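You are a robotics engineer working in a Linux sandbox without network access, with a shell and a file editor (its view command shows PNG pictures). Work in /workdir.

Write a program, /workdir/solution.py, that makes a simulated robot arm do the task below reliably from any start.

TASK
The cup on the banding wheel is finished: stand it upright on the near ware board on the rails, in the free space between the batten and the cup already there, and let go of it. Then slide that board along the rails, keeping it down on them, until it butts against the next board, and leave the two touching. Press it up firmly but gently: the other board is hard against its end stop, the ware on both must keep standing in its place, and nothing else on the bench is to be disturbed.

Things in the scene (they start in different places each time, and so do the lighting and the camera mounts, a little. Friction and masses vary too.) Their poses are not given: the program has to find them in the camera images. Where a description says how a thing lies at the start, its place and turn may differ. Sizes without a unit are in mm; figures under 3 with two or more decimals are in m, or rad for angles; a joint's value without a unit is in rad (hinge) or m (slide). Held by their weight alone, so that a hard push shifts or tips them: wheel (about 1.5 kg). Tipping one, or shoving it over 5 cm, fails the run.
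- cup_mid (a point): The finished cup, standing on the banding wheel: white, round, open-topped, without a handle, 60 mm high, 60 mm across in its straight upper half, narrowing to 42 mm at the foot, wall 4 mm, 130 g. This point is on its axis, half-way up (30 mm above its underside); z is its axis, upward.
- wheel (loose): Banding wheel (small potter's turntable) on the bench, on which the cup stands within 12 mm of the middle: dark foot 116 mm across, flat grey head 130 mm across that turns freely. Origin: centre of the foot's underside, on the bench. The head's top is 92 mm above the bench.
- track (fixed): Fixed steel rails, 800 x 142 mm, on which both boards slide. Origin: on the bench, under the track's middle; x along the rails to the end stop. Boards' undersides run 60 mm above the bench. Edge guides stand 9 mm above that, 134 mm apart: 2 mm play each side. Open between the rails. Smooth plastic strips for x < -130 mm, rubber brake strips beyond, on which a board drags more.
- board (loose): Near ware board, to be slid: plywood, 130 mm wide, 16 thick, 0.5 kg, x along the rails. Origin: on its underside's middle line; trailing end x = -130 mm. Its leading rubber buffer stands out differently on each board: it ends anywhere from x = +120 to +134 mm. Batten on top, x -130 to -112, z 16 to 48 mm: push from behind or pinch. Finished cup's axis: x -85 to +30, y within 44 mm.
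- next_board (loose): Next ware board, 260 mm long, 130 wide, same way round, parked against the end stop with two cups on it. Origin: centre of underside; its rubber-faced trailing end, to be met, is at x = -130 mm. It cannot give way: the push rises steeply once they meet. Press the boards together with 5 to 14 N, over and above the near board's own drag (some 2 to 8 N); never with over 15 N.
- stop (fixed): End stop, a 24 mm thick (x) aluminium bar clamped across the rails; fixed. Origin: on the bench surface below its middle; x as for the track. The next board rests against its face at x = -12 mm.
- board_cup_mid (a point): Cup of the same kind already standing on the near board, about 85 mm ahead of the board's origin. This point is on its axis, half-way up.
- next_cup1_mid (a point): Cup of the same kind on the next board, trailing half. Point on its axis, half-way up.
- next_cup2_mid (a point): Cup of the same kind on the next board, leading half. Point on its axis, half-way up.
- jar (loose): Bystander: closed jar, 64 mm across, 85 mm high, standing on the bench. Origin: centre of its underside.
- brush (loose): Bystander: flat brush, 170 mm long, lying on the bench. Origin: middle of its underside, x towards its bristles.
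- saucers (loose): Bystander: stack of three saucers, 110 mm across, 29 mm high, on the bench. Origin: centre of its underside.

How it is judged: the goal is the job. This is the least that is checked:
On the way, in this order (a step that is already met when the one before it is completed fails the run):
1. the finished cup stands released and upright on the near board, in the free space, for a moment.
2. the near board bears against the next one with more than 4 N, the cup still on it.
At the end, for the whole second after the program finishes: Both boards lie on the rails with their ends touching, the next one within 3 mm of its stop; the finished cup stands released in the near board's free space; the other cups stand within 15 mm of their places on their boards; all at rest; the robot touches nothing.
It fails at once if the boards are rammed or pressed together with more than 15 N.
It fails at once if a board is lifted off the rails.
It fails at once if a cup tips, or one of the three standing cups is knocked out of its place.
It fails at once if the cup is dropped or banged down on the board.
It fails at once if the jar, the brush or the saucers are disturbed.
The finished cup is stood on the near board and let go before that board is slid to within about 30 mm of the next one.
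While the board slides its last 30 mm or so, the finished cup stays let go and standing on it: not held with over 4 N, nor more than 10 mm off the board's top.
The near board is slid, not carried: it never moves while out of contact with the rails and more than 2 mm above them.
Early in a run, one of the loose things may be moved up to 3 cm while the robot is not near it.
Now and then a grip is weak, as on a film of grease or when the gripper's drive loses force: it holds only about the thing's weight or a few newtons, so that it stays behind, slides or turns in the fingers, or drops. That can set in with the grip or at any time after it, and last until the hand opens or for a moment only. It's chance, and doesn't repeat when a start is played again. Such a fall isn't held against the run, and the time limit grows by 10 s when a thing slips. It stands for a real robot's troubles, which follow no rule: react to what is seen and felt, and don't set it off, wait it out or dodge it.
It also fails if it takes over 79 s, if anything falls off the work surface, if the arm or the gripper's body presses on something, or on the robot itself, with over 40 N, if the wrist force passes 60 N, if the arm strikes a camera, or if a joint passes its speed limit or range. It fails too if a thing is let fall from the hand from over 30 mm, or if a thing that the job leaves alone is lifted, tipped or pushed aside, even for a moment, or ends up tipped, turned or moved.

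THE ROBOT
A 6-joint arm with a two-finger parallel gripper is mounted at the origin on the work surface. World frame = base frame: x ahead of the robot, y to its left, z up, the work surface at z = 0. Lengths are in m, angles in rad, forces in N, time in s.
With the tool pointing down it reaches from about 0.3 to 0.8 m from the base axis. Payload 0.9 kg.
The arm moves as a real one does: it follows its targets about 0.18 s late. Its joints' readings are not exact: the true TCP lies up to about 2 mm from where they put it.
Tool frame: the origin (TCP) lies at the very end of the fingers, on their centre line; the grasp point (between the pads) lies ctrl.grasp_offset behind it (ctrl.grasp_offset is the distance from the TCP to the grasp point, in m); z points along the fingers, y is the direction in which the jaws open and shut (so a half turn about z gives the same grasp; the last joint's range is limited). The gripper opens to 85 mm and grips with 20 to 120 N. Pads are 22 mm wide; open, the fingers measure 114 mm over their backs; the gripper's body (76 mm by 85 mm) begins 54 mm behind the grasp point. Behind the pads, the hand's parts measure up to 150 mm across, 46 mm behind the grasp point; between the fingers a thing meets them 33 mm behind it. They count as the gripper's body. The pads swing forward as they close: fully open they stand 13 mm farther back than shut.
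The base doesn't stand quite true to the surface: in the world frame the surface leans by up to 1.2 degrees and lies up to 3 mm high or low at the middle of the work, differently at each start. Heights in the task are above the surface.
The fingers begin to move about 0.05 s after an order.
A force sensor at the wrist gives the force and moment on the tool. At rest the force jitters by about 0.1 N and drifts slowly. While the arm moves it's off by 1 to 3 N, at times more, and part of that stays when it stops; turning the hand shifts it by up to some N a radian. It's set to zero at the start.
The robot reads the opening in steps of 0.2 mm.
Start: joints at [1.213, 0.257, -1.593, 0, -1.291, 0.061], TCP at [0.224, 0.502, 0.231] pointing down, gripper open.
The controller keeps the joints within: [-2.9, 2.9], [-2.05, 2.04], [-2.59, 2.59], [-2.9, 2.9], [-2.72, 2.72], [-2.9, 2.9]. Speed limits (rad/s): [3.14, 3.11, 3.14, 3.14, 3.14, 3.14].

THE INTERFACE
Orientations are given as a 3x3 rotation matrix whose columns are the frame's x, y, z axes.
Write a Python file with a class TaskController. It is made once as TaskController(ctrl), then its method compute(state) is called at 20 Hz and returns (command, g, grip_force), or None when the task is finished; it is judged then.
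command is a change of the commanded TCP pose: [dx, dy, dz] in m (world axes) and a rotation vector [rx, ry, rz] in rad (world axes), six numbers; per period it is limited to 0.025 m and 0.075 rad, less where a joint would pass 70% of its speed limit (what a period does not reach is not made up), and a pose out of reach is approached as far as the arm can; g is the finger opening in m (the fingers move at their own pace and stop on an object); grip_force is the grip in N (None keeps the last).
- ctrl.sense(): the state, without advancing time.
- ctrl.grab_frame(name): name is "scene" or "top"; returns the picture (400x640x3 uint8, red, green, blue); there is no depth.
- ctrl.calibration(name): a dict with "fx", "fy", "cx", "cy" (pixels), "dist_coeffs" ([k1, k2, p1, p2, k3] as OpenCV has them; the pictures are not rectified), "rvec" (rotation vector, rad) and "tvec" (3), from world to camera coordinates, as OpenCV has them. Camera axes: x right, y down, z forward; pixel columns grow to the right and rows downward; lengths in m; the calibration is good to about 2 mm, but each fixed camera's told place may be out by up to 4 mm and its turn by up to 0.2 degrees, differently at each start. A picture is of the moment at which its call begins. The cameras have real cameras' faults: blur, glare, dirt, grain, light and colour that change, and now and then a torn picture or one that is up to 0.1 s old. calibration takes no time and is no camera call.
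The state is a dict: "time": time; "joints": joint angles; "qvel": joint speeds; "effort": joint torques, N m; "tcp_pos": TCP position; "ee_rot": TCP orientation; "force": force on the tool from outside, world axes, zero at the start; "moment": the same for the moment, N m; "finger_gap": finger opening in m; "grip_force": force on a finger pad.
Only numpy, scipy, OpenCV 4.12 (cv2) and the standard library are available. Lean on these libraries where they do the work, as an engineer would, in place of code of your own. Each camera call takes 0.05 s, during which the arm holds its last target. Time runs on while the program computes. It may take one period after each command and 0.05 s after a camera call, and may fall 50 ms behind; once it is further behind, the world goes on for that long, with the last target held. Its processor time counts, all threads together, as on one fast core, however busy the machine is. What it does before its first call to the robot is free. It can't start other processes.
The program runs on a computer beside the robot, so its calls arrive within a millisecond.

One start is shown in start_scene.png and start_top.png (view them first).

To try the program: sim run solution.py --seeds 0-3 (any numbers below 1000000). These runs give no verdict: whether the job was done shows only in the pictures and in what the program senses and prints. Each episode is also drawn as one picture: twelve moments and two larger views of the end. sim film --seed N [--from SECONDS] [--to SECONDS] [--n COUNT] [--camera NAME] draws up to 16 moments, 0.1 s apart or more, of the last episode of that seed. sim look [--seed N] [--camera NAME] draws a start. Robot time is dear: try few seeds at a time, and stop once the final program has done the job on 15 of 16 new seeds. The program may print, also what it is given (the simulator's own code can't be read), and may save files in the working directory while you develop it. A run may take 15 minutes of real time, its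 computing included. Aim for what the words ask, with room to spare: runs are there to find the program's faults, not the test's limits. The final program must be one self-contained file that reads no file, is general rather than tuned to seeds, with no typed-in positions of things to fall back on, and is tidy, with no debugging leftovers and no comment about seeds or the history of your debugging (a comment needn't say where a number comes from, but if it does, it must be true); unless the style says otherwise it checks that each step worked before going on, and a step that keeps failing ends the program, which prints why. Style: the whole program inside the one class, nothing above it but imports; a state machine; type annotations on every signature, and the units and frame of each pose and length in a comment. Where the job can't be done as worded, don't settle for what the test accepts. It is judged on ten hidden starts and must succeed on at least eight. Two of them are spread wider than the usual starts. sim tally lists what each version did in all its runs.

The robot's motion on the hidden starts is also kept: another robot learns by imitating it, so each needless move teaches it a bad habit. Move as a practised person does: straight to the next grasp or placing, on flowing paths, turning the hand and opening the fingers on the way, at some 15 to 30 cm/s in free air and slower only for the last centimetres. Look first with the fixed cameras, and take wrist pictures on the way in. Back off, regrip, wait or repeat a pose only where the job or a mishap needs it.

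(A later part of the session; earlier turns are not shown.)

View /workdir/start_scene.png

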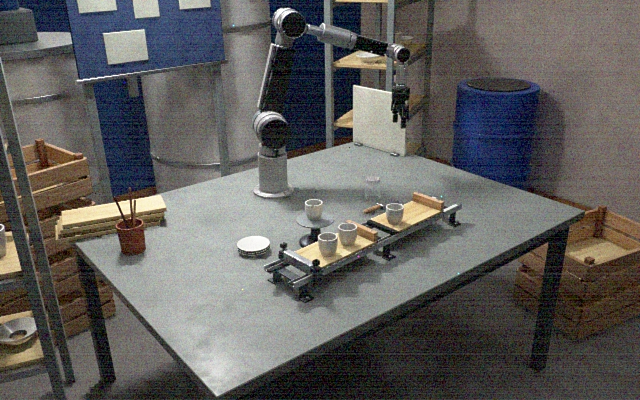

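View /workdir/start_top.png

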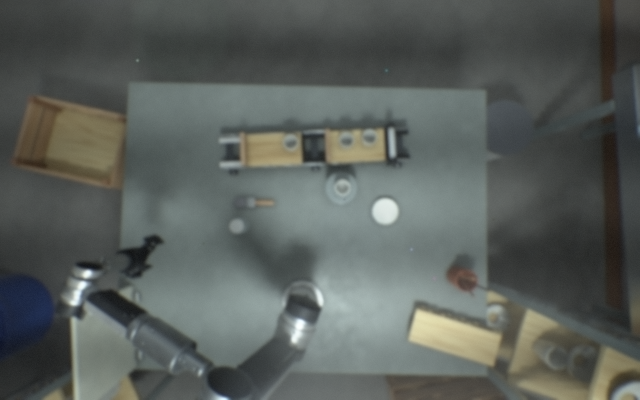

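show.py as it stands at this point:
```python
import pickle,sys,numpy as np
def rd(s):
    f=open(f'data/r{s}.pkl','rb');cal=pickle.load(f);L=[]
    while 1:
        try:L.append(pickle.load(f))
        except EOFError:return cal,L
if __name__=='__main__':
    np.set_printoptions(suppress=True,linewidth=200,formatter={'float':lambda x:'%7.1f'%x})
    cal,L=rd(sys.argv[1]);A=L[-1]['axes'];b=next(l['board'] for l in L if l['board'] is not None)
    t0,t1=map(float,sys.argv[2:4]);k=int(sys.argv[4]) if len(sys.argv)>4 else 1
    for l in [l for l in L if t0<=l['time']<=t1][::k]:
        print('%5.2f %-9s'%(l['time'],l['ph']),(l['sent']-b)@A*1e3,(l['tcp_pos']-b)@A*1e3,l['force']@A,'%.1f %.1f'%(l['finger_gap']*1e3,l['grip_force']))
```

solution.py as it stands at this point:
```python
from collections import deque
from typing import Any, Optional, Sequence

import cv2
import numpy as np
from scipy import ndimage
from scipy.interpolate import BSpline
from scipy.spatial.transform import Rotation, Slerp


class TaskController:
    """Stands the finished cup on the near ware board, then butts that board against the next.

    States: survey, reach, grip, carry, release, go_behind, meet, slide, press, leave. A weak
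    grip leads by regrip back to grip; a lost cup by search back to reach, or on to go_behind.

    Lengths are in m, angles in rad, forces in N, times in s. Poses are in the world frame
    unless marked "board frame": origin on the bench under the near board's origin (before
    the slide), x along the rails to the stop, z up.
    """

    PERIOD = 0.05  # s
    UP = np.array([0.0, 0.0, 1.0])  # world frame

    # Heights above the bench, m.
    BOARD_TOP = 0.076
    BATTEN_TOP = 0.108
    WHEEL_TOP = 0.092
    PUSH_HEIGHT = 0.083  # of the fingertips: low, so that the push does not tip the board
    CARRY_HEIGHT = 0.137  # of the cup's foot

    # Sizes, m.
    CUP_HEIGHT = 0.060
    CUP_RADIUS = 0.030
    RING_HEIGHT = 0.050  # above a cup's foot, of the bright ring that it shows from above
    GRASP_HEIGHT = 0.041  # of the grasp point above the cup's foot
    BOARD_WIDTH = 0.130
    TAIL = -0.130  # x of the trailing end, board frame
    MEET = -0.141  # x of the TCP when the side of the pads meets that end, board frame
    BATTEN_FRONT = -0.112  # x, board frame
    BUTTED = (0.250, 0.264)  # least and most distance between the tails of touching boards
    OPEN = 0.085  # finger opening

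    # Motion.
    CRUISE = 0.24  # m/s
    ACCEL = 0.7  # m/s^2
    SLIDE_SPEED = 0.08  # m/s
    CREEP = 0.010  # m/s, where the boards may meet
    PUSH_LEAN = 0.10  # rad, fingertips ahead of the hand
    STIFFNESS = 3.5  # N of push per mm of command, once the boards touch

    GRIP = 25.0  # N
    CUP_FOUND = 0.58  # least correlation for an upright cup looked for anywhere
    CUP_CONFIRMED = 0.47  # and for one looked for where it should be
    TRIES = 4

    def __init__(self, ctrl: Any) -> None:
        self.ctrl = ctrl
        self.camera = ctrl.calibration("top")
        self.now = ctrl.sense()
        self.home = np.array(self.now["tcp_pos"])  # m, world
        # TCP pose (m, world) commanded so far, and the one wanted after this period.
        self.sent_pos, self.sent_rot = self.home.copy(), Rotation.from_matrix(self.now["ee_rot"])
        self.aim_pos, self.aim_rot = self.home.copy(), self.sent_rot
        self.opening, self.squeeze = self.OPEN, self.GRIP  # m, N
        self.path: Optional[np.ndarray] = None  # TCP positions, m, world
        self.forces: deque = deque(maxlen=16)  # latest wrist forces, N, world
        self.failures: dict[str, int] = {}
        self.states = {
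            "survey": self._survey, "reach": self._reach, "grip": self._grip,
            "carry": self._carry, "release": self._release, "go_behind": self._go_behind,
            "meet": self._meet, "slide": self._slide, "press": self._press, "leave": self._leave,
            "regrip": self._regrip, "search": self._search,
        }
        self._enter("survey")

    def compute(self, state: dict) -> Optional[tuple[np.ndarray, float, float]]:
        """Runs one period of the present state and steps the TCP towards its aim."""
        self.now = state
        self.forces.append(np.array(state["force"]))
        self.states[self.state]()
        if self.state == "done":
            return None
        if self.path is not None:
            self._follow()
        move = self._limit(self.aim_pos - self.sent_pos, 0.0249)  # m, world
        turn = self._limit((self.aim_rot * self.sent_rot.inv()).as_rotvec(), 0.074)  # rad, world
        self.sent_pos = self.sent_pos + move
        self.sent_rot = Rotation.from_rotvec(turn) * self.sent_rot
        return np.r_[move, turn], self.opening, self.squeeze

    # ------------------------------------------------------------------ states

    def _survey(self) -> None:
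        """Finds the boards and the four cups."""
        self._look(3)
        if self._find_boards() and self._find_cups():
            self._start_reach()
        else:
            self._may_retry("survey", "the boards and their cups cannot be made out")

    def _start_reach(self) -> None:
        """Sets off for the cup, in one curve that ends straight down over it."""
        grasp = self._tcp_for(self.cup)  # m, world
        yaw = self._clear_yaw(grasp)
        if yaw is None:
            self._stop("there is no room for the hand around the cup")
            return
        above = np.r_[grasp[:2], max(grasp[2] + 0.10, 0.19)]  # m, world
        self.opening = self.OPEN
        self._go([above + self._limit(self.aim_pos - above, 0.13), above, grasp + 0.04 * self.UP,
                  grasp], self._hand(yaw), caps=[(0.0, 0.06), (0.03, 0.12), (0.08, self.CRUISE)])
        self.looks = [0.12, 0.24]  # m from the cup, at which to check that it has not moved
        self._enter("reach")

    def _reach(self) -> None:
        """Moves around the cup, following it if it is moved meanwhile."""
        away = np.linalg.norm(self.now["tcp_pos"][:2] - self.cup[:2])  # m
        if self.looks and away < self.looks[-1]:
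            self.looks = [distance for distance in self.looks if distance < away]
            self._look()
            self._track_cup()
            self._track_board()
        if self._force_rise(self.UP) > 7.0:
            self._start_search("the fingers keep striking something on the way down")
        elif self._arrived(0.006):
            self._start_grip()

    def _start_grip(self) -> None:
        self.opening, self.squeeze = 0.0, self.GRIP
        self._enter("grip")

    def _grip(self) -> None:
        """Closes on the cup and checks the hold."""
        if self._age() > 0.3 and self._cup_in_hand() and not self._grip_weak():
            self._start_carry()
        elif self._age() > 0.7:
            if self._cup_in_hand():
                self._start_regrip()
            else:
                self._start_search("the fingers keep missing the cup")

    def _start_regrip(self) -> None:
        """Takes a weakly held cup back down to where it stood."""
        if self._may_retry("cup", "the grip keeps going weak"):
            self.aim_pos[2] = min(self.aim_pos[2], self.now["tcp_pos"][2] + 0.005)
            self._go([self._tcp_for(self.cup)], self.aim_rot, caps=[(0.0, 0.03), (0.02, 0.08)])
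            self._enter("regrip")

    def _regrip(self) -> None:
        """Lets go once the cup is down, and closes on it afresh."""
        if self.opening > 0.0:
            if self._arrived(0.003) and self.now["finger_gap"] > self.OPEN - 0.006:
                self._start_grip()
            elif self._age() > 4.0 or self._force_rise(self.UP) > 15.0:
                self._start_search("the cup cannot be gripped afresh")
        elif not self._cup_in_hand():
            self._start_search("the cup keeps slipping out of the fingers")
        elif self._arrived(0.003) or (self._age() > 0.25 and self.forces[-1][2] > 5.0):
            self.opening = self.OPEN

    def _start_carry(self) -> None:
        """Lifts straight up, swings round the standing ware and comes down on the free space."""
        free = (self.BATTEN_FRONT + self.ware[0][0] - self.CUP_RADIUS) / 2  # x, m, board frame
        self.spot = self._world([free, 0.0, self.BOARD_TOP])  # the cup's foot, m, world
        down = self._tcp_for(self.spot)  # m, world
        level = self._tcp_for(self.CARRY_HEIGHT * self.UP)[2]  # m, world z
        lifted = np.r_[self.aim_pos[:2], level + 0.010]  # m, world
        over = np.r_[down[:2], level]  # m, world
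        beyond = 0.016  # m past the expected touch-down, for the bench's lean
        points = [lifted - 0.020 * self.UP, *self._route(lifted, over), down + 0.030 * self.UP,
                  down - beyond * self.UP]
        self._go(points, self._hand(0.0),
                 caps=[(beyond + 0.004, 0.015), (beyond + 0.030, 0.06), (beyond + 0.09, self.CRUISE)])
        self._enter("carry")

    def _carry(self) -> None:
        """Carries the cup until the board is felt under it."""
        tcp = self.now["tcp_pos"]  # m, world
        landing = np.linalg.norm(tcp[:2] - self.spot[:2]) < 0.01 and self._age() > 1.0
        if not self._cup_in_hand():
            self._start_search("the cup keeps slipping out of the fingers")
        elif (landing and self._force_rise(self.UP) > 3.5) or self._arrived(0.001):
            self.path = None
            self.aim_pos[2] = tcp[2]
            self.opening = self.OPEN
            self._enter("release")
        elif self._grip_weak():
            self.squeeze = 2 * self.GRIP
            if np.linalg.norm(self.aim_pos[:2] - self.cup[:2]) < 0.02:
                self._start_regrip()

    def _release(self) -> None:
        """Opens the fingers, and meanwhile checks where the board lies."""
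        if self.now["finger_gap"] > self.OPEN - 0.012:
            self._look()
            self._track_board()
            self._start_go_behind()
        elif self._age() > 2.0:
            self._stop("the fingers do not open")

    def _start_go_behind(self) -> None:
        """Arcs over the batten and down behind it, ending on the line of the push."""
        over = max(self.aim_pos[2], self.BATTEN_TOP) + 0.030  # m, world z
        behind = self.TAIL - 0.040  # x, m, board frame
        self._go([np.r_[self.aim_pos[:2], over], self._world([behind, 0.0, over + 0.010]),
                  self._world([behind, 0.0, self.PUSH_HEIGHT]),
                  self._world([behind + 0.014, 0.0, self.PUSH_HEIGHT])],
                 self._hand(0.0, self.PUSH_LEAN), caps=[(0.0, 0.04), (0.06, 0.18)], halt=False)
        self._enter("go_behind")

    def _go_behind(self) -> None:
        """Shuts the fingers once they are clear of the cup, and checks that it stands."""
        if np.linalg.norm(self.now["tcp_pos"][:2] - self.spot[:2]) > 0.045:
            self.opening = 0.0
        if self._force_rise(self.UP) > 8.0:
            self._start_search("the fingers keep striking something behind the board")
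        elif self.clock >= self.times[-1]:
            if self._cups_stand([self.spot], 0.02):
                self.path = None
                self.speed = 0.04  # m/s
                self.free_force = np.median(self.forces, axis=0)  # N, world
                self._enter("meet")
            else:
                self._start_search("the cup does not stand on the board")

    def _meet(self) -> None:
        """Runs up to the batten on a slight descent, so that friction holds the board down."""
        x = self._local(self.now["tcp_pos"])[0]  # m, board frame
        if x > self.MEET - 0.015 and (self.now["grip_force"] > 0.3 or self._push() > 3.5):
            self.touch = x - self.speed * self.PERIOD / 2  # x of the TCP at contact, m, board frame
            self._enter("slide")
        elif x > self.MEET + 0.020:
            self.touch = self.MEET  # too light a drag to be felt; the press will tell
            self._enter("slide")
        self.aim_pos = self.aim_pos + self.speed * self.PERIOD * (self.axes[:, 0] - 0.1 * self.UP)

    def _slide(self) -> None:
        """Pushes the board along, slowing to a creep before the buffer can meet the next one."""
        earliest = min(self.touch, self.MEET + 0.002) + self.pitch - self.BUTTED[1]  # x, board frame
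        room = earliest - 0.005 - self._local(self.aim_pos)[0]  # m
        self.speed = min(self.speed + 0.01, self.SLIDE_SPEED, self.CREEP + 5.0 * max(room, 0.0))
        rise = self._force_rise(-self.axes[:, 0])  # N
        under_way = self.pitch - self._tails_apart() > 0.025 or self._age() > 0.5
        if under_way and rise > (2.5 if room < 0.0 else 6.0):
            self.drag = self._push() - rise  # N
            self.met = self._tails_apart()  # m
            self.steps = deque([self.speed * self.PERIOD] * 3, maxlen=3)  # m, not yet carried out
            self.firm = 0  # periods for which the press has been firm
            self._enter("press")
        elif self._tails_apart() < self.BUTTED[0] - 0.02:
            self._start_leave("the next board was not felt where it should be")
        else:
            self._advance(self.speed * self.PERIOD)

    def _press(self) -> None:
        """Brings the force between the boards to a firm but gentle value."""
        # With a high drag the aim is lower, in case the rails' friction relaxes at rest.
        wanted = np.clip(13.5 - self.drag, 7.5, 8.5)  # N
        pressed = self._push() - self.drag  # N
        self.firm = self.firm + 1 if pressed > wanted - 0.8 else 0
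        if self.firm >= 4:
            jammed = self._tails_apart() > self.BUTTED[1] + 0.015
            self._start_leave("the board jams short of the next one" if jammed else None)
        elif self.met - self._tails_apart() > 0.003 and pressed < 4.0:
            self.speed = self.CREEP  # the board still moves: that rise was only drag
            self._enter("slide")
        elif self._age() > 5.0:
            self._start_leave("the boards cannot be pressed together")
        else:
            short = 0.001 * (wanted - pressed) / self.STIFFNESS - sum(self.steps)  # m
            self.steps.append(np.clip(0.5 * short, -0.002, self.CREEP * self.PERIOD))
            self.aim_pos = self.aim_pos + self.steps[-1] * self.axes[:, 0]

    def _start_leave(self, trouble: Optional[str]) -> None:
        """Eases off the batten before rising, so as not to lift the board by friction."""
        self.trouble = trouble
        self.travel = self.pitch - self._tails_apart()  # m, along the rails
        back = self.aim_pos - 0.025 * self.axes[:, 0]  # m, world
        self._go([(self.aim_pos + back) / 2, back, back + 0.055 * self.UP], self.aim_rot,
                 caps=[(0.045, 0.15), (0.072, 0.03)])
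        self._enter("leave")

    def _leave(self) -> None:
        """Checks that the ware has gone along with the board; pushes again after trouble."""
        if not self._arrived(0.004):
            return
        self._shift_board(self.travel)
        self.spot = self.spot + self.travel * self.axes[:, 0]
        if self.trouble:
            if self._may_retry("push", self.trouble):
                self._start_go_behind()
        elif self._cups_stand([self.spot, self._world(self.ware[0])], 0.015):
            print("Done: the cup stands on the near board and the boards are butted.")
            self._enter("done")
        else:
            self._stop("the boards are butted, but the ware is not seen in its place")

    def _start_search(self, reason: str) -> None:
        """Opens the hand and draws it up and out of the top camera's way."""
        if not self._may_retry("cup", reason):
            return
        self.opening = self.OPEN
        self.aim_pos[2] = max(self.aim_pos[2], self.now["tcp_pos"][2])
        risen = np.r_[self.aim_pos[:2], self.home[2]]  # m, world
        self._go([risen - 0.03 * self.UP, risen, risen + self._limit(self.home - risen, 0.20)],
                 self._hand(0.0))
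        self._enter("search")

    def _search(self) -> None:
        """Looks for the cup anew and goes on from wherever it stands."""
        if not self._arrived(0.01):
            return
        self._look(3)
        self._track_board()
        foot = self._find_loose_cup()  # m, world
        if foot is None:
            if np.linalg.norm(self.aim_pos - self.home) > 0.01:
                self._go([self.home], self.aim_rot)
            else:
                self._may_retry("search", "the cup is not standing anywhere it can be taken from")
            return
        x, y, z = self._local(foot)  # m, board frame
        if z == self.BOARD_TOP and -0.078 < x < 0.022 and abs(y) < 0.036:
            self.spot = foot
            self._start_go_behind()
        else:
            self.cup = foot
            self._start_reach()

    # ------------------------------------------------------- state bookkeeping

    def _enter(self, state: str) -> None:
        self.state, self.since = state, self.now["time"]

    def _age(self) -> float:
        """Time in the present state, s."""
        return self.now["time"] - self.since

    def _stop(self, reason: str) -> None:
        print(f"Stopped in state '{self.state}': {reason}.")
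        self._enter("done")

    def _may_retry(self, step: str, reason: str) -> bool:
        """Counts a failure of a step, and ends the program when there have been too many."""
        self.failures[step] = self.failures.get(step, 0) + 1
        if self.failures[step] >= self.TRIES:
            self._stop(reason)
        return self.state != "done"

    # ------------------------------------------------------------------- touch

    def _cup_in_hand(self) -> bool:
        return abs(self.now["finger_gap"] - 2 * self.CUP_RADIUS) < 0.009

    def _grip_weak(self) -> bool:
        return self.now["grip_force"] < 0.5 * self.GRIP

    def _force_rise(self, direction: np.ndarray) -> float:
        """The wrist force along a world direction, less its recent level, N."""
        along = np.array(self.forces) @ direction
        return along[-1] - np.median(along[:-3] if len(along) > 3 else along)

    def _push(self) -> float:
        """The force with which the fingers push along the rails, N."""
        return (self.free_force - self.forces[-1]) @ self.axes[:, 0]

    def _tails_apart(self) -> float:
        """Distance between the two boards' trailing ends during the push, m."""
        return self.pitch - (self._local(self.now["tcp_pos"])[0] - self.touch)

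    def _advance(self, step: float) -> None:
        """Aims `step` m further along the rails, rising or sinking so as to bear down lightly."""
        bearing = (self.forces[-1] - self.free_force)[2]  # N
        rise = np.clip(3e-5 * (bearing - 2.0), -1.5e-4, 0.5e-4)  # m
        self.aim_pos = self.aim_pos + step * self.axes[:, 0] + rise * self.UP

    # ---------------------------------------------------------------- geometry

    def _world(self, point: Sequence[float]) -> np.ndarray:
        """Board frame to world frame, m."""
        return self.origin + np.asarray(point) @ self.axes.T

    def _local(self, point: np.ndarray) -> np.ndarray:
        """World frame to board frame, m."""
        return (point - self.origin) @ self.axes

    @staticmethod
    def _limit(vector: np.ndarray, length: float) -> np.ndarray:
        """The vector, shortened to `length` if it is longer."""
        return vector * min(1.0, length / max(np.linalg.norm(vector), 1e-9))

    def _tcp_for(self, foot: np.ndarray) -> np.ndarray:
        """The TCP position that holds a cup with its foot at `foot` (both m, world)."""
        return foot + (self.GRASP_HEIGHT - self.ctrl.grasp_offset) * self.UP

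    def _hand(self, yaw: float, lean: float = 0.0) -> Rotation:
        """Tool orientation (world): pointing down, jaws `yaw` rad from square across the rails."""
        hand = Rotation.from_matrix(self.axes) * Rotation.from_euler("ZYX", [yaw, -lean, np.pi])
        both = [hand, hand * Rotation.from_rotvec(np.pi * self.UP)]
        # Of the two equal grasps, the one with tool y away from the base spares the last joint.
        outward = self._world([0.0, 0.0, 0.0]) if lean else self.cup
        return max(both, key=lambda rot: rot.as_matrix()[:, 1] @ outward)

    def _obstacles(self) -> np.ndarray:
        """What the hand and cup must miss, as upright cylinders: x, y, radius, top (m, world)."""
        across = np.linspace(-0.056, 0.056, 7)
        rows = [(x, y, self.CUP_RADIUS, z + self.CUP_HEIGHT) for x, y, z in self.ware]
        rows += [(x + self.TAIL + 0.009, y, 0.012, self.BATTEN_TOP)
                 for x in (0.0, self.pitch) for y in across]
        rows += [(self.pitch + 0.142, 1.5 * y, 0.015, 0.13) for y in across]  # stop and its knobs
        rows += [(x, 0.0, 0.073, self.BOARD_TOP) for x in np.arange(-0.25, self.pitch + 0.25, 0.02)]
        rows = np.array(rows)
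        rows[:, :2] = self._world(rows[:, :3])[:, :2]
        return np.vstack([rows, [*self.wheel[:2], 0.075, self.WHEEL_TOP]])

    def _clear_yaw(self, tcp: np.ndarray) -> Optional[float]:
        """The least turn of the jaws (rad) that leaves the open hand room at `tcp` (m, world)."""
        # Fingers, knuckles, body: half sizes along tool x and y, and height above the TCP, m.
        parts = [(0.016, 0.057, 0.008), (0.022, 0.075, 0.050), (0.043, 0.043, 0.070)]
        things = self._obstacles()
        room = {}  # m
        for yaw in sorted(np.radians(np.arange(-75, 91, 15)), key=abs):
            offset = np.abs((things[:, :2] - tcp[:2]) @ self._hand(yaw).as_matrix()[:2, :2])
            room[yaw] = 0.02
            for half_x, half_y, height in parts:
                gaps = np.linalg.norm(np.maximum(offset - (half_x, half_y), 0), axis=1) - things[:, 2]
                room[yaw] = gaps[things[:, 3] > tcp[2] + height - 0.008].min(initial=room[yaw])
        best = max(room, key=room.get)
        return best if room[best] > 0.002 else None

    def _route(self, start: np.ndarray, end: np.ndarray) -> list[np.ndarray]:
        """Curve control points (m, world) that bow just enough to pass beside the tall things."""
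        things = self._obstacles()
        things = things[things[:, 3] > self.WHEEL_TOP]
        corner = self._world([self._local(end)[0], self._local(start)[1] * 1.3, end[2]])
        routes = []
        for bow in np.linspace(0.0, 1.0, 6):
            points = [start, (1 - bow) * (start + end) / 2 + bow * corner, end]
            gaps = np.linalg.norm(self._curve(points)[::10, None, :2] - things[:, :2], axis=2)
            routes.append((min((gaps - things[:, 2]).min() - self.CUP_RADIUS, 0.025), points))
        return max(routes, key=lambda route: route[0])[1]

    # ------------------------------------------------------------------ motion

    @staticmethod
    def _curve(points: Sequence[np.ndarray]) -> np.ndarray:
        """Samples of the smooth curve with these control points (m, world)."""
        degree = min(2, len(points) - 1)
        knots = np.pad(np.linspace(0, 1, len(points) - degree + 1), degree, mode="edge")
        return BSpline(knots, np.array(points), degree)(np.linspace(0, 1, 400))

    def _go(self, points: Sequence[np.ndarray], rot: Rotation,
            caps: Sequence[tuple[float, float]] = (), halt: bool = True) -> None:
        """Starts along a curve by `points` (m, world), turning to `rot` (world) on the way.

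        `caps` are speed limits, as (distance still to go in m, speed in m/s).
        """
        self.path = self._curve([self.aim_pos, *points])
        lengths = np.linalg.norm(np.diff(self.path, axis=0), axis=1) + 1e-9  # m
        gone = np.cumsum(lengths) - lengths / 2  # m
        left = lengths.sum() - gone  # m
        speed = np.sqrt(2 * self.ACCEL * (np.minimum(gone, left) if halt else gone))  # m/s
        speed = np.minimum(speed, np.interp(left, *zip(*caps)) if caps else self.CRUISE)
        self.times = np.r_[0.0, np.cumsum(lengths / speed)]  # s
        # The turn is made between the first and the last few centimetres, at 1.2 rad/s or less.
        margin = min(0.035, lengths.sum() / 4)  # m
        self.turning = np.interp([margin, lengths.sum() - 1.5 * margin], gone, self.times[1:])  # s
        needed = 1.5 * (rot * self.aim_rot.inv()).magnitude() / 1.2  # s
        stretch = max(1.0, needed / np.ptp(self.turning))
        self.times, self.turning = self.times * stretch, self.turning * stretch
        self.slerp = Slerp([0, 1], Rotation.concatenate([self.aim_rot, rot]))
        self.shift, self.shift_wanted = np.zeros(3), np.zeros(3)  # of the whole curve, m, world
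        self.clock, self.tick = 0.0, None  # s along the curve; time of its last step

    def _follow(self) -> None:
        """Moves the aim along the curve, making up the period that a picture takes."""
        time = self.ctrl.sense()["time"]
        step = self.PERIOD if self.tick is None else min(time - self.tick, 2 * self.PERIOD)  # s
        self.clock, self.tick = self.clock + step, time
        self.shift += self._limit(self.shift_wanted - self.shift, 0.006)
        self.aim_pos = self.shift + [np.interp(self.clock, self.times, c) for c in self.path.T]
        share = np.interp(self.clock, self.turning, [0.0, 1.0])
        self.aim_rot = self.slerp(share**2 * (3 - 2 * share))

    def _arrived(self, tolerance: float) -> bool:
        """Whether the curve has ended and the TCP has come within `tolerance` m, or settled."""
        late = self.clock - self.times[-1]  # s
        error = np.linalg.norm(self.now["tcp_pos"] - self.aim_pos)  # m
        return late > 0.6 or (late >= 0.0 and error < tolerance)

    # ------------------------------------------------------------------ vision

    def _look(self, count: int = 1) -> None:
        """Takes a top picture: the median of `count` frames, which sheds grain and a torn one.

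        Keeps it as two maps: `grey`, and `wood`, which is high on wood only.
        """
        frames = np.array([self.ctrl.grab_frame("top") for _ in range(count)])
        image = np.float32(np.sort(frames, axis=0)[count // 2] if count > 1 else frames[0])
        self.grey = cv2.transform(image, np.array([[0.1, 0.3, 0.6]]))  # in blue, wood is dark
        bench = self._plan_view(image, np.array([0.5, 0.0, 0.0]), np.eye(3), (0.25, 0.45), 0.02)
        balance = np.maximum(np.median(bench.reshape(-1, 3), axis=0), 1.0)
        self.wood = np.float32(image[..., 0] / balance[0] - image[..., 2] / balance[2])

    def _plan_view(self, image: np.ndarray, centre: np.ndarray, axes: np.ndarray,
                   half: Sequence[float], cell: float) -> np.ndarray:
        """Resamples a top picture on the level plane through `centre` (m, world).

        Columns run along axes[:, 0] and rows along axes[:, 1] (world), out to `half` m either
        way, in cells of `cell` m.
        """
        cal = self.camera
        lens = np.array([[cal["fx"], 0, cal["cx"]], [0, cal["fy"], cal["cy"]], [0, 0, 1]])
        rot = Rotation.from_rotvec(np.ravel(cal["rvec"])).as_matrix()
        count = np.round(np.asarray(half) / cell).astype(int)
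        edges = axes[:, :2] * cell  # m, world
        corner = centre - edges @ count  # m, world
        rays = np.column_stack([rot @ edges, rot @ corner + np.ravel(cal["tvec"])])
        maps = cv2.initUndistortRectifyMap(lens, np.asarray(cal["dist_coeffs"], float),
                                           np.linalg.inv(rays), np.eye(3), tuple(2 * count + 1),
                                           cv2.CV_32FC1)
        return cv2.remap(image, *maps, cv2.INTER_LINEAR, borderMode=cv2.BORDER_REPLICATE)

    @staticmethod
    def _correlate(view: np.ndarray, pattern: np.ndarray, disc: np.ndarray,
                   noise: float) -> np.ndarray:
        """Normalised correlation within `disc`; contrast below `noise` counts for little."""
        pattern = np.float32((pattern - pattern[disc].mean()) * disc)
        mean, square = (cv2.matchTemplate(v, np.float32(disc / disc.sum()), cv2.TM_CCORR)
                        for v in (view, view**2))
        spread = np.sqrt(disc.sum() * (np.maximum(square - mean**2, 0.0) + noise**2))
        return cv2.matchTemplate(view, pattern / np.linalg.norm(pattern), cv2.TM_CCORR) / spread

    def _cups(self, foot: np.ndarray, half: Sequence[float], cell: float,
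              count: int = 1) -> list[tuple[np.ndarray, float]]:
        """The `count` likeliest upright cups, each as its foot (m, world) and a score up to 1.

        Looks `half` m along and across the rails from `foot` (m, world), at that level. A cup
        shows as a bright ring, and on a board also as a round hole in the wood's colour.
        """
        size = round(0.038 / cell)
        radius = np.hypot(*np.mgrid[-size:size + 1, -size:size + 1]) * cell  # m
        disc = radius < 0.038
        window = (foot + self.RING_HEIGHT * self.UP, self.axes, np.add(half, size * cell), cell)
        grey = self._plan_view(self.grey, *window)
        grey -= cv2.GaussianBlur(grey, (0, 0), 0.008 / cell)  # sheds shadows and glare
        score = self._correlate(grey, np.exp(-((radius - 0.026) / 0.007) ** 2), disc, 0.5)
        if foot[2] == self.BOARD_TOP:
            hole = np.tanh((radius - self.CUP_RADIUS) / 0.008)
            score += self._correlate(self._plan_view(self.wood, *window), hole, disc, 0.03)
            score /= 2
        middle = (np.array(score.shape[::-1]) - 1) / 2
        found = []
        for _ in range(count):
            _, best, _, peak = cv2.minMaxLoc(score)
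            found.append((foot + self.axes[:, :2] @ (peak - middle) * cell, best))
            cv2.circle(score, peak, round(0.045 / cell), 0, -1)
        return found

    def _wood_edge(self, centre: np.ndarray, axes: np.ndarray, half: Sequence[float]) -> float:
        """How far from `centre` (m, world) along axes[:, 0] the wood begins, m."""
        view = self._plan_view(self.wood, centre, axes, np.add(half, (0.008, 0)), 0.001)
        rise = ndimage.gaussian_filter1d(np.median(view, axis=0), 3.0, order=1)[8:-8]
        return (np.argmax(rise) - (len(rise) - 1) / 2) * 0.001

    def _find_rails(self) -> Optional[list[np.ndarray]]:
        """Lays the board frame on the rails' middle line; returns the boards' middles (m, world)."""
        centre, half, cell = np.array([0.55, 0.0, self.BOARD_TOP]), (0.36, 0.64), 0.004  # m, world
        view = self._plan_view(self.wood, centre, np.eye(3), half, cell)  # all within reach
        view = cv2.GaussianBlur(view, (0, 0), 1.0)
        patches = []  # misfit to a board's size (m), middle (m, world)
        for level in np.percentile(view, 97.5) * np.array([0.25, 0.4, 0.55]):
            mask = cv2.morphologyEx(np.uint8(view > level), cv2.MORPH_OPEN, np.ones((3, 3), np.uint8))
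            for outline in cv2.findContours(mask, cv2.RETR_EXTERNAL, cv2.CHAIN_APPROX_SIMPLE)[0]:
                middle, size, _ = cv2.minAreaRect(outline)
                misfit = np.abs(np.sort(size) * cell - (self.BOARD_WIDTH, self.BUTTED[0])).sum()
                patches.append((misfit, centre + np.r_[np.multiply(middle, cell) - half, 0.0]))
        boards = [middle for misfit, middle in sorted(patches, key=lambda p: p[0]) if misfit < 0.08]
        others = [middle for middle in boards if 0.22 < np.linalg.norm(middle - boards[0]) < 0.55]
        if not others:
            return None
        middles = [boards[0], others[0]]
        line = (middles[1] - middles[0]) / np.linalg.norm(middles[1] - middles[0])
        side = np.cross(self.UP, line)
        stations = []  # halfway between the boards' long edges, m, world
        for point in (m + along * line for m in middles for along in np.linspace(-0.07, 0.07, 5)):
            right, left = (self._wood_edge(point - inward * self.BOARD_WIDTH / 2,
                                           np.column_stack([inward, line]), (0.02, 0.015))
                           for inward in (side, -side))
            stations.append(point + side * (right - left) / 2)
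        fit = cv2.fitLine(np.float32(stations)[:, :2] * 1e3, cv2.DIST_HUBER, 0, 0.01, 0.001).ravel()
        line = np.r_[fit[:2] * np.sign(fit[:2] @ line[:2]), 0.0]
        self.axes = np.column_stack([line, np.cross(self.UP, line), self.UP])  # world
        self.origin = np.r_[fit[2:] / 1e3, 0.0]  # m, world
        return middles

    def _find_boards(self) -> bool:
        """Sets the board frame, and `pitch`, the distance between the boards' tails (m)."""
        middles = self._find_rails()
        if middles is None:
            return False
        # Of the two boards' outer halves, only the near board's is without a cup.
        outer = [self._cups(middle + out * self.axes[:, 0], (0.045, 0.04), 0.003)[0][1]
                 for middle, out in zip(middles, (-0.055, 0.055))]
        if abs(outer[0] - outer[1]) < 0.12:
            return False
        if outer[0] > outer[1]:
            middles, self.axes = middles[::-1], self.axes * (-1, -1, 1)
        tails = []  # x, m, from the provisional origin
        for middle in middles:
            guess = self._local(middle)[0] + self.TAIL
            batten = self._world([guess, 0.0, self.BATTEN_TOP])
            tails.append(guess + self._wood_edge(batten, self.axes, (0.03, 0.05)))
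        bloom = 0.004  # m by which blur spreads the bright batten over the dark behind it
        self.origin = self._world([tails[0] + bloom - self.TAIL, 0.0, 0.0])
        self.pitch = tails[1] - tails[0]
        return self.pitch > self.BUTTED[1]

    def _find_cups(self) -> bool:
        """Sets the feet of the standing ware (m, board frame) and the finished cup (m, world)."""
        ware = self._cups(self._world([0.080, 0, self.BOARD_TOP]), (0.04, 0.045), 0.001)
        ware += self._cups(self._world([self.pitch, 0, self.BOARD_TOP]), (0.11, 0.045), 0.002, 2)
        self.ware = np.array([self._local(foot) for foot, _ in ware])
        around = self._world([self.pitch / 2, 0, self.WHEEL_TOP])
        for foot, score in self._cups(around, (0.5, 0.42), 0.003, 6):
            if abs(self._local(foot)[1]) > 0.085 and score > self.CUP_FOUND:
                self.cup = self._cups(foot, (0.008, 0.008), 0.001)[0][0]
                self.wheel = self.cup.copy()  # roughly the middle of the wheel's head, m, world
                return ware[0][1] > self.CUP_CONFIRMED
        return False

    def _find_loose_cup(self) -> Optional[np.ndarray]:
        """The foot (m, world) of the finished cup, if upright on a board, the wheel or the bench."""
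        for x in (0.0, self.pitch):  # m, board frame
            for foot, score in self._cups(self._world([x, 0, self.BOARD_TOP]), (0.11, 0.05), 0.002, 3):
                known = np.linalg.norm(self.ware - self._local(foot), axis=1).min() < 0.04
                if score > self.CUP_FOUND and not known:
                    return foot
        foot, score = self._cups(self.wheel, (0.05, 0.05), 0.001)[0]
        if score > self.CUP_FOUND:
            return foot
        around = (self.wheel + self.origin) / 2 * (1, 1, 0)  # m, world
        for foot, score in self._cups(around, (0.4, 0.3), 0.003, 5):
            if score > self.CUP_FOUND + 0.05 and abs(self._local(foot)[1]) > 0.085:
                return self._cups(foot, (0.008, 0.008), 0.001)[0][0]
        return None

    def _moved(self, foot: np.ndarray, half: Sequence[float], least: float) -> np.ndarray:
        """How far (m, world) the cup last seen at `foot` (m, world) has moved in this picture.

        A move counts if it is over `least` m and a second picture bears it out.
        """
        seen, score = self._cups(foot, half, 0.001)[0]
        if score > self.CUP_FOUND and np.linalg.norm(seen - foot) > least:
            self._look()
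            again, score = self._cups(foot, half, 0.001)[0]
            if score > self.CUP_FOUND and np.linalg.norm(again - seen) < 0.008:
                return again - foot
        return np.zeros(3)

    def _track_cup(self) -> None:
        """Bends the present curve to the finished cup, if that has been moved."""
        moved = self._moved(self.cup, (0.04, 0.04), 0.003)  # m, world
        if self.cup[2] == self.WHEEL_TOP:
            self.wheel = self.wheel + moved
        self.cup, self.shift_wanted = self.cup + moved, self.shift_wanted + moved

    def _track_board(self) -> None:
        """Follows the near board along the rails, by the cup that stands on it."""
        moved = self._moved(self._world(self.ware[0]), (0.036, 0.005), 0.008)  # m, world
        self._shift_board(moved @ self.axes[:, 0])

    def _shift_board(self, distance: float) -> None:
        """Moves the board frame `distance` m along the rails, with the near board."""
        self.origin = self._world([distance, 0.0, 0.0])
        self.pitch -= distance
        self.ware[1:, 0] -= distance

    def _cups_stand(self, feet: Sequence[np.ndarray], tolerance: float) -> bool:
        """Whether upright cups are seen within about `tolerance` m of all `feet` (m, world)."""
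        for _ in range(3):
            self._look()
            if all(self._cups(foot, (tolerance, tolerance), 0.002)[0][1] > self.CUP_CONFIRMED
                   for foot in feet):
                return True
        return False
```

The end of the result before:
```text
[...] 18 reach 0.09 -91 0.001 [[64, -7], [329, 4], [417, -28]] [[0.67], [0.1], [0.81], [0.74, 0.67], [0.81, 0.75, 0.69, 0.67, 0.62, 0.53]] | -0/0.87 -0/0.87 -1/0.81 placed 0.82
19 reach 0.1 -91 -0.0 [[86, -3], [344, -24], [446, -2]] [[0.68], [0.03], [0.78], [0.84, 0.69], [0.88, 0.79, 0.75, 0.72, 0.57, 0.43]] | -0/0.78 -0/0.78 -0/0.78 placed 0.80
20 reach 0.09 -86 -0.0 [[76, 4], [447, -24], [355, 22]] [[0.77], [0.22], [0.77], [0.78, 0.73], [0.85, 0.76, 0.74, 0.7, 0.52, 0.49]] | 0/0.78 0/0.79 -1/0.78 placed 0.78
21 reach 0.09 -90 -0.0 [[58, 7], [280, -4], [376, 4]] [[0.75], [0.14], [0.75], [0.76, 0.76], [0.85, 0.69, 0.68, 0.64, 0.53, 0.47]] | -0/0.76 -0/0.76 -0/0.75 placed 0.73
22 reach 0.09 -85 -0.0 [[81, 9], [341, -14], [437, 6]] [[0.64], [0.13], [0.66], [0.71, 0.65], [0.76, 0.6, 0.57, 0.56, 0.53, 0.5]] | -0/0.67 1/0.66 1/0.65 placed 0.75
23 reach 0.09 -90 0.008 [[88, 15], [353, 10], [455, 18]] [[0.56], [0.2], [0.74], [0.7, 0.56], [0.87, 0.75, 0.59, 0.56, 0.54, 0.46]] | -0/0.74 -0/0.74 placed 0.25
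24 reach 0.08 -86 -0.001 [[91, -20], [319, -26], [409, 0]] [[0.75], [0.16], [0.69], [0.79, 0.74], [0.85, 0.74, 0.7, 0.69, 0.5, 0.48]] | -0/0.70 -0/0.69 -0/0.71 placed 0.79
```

```bash
cd /workdir; python - <<'E'
s=open('solution.py').read()
def R(a,b,n=1):
    global s
    assert s.count(a)==n,(a,s.count(a))
    s=s.replace(a,b)
a=s.index('    def _start_carry');b=s.index('    def _release')
s=s[:a]+'''    def _start_carry(self) -> None:
        """Lifts straight up, swings round the standing ware and comes down on the free space."""
        free = (self.BATTEN_FRONT + self.ware[0][0] - self.CUP_RADIUS) / 2  # x, m, board frame
        self.spot = self._world([free, 0.0, self.BOARD_TOP])  # the cup's foot, m, world
        level = self._tcp_for(self.CARRY_HEIGHT * self.UP)[2]  # m, world z
        lifted = np.r_[self.aim_pos[:2], level + 0.020]  # m, world
        over = np.r_[self.spot[:2], level]  # m, world
        self._go_down([lifted - 0.050 * self.UP, *self._route(lifted, over), over - 0.040 * self.UP])

    def _go_down(self, points: Sequence[np.ndarray]) -> None:
        """Carries the cup by `points` (m, world) and on down to the board, ever slower."""
        beyond = 0.016  # m past the expected touch-down, for the bench's lean
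        self._go([*points, self._tcp_for(self.spot) - beyond * self.UP], self._hand(self.spot),
                 caps=[(beyond + 0.005, 0.015), (beyond + 0.030, 0.06), (beyond + 0.09, self.CRUISE)])
        self._enter("carry")

    def _carry(self) -> None:
        """Carries the cup until the board is felt under it."""
        tcp = self.now["tcp_pos"]  # m, world
        # A cup that has slid down in the fingers lands early.
        landing = np.linalg.norm(tcp - self._tcp_for(self.spot)) < 0.040
        rise = self._force_rise(self.UP)  # N
        if not self._cup_in_hand():
            self._start_search("the cup keeps slipping out of the fingers")
        elif landing and rise > 3.5:
            self.path, self.aim_pos[2] = None, tcp[2]
            self.hanging = self.forces[-1][2] - rise  # N, world z, with the cup in the air
            self._enter("land")
        elif self._arrived(0.001):  # a weak grip slides down the standing cup unfelt
            self._start_release()
        elif self._grip_weak():
            self.squeeze = 2 * self.GRIP
            if np.linalg.norm(self.aim_pos - self._tcp_for(self.cup)) < 0.025:
                self._start_regrip()

    def _land(self) -> None:
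        """Lets go only if the board goes on bearing the cup."""
        if self.forces[-1][2] - self.hanging > 3.0:
            self._start_release()
        else:
            self._go_down([])

    def _start_release(self) -> None:
        self.path, self.opening = None, self.OPEN
        self._enter("release")

'''+s[b:]
R('"carry": self._carry, "release": self._release, "go_behind": self._go_behind,\n            "meet": self._meet, "slide": self._slide, "press": self._press, "leave": self._leave,\n            "regrip": self._regrip, "search": self._search,',
'"carry": self._carry, "land": self._land, "release": self._release,\n            "go_behind": self._go_behind, "meet": self._meet, "slide": self._slide,\n            "press": self._press, "leave": self._leave,\n            "regrip": self._regrip, "search": self._search,')
R('''States: survey, reach, grip, carry, release, go_behind, meet, slide, press, leave. A weak
    grip leads by regrip back to grip; a lost cup by search back to reach, or on to go_behind.''','''States: survey, reach, grip, carry, land, release, go_behind, meet, slide, press, leave.
    A weak grip leads by regrip back to grip; a lost cup by search to reach or to go_behind.''')
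a=s.index('    def _hand(');b=s.index('    def _obstacles')
s=s[:a]+'''    def _hand(self, at: np.ndarray, yaw: float = 0.0, lean: float = 0.0) -> Rotation:
        """Tool orientation (world) for working at `at` (m, world).

        It points down, or `lean` rad forward, with the jaws `yaw` rad from across the rails.
        """
        hand = Rotation.from_matrix(self.axes) * Rotation.from_euler("ZYX", [yaw, -lean, np.pi])
        both = [hand, hand * Rotation.from_rotvec(np.pi * self.UP)]
        # Of the two equal grasps, the one whose y lies this way keeps the last joint in range.
        heading = Rotation.from_rotvec(-0.45 * self.UP).apply(at)
        return max(both, key=lambda rot: rot.as_matrix()[:, 1] @ heading)

'''+s[b:]
R('grasp], self._hand(yaw), caps','grasp], self._hand(grasp, yaw),\n                 caps')
R('@ self._hand(yaw).as','@ self._hand(tcp, yaw).as')
R('self._hand(0.0, self.PUSH_LEAN), caps','self._hand(self.spot, lean=self.PUSH_LEAN),\n                 caps')
R('                 self._hand(0.0))','                 self.aim_rot)')
R('''        speed = np.sqrt(2 * self.ACCEL * (np.minimum(gone, left) if halt else gone))  # m/s
        speed = np.minimum(speed, np.interp(left, *zip(*caps)) if caps else self.CRUISE)
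''','''        heading = np.diff(self.path, axis=0) / lengths[:, None]
        bend = np.linalg.norm(np.gradient(heading, axis=0), axis=1) / lengths + 1e-9  # 1/m
        limit = np.minimum(np.interp(left, *zip(*caps)) if caps else self.CRUISE,
                           np.sqrt(2 * self.ACCEL / bend))  # m/s
        square = (limit**2 + 2 * self.ACCEL * np.abs(gone[:, None] - gone)).min(axis=1)
        ends = np.minimum(gone, left) if halt else gone  # m
        speed = np.sqrt(np.minimum(square, 2 * self.ACCEL * ends))  # m/s
''')
R('''            self.aim_pos[2] = min(self.aim_pos[2], self.now["tcp_pos"][2] + 0.005)
''','')
R('self._force_rise(self.UP) > 7.0','self._force_rise(self.UP) > self.KNOCK')
R('self._force_rise(self.UP) > 8.0','self._force_rise(self.UP) > self.KNOCK')
R('self._force_rise(self.UP) > 15.0','self._force_rise(self.UP) > 2 * self.KNOCK')
R('    GRIP = 25.0  # N\n','    GRIP = 25.0  # N\n    KNOCK = 9.0  # N of sudden upward force: the fingers have struck something\n')
R('(0.036, 0.005), 0.008)','(0.036, 0.005), 0.005)')
open('solution.py','w').write(s)
E
python - <<'E'
from show import *
m={}
for i in range(3,25):
    if i==23: continue
    cal,L=rd(i);F=np.array([l['force'][2] for l in L])
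    for k in range(16,len(L)-1):
        if L[k]['ph']==L[k+1]['ph'] and L[k-8]['ph']==L[k]['ph']: m.setdefault(L[k]['ph'],[]).append(F[k]-np.median(F[k-15:k-2]))
print({k:np.round(np.sort(v)[-3:],1) for k,v in m.items()})
E
cat > inj.py <<'E'

_B2=TaskController
class TaskController(_B2):
    did=False
    def _survey(s):
        _B2._survey(s)
        if MODE=='move':   # believe the cup and the board to be elsewhere
            s.cup=s.cup+[.018,-.022,0]; s.wheel=s.cup.copy(); s._shift_board(0.025); s._start_reach()
    def _grip_weak(s):
        if MODE=='move' and s.state=='carry' and not s.did and s._age()>0.15: s.did=True; return True
        return _B2._grip_weak(s)
    def _start_carry(s):
        if MODE=='bench' and not s.did:  # stand the cup on the bench, then treat it as lost
            p=s._local(s.cup); x=p[0]-0.15; s.spot=s._world([x,-0.125,0.0]); print('benchspot',s.spot)
            s._go([s.aim_pos+[0,0,.06],s.aim_pos+[0,0,.07],s._tcp_for(s.spot)+[0,0,.16],s._tcp_for(s.spot)+[0,0,.14],s._tcp_for(s.spot)-[0,0,.016]],s._hand(s.spot,np.pi/2),caps=[(.02,.015),(.1,.2)]); s._enter('carry')
        else: _B2._start_carry(s)
    def _start_go_behind(s):
        if MODE=='bench' and not s.did: s.did=True; s._start_search('test')
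        elif MODE=='board' and not s.did: s.did=True; s._start_search('test')
        else: _B2._start_go_behind(s)
E
t(){ (cat solution.py logtail.py; echo "MODE='$1'"; cat inj.py) > dev2.py; sim run dev2.py --seeds $2 | grep -v -e '1 run' -e printed; mv data/run_*.pkl data/x$2.pkl; }; t move 23; t bench 3; t board 14
```

```text
{'reach': array([2.8, 2.9, 2.9]), 'carry': array([3.4, 3.6, 3.7]), 'go_behind': array([2.5, 2.5, 2.7]), 'slide': array([5.3, 5.4, 5.4]), 'press': array([0.3, 0.3, 0.3]), 'leave': array([3.9, 4.5, 4.5]), 'search': array([1.7, 1.9, 2.3]), 'meet': array([1. , 1. , 1.4])}
seed 23: ran (16.1 s)
  peaks (forces smoothed over 0.04 s; joint_speed as a share of its limit): {'wrist_N': 14.09, 'joint_speed': 0.24}
    0.00>reach [-22 -18|0.87] [-23 -18|0.87] [-25 0|0.74] [-25 0|0.74] [1 -0|0.85] [0 0|0.74] 3.60>grip 3.95>carry 4.15>regrip 5.00>grip 5.35>carry 8.15>land 8.20>release (dz 0.2) [0 0|0.75] 8.40>go_behind [-0 2|0.79] 10.10>meet 10.75>slide 13.05>press 13.70>leave (touch -142 apart 265 drag 4.3) [0 2|0.79] [-0 -2|0.75] Done: the cup stands on the near board and the boards are butted.
    14.75>done 
seed 23 drawn, picture: /workdir/pics/film_41_23.png
seed 3: ran (25.15 s)
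  peaks (forces smoothed over 0.04 s; joint_speed as a share of its limit): {'wrist_N': 25.54, 'joint_speed': 0.5}
    0.00>reach [0 0|0.88] [0 0|0.76] [0 0|0.87] [0 0|0.75] 3.85>grip benchspot [0.43907246 0.02264773 0.        ]
    4.15>carry 7.50>land 7.55>release (dz 2.7) [0 0|0.75] 7.75>search [0 0|0.76] [66 16|0.76] [46 2|0.83] [13 34|0.34] [6 -48|0.87] [-0 1|0.87] 10.00>reach [0 0|0.87] [0 0|0.75] [0 0|0.87] [0 0|0.75] 12.20>grip 12.50>carry 16.50>land 16.55>release (dz 5.0) [-1 -1|0.79] 16.75>go_behind [-2 0|0.77] 18.40>meet 19.05>slide 22.10>press 22.75>leave (touch -143 apart 254 drag 5.5) [-2 0|0.79] [0 0|0.78] Done: the cup stands on the near board and the boards are butted.
    23.80>done 
seed 3 drawn, picture: /workdir/pics/film_42_3.png
seed 14: ran (24.5 s)
  peaks (forces smoothed over 0.04 s; joint_speed as a share of its limit): {'wrist_N': 44.41, 'joint_speed': 0.3}
    0.00>reach [-0 -1|0.89] [0 0|0.85] [0 0|0.88] [0 0|0.84] 3.80>grip 4.15>carry 4.35>regrip 4.85>search [0 0|0.84] [66 4|0.84] [-48 4|0.80] [-4 1|0.86] 6.70>reach [0 0|0.86] [0 0|0.84] [0 1|0.87] [0 0|0.85] 8.65>grip 9.00>carry 13.55>release (dz -15.2) [0 0|0.83] 13.75>search [0 0|0.85] [66 4|0.84] 15.75>go_behind [0 0|0.83] 18.05>meet 18.90>slide 21.60>press 22.10>leave (touch -134 apart 261 drag 5.0) [2 0|0.81] [0 0|0.80] Done: the cup stands on the near board and the boards are butted.
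    23.15>done 
seed 14 drawn, picture: /workdir/pics/film_43_14.png
```

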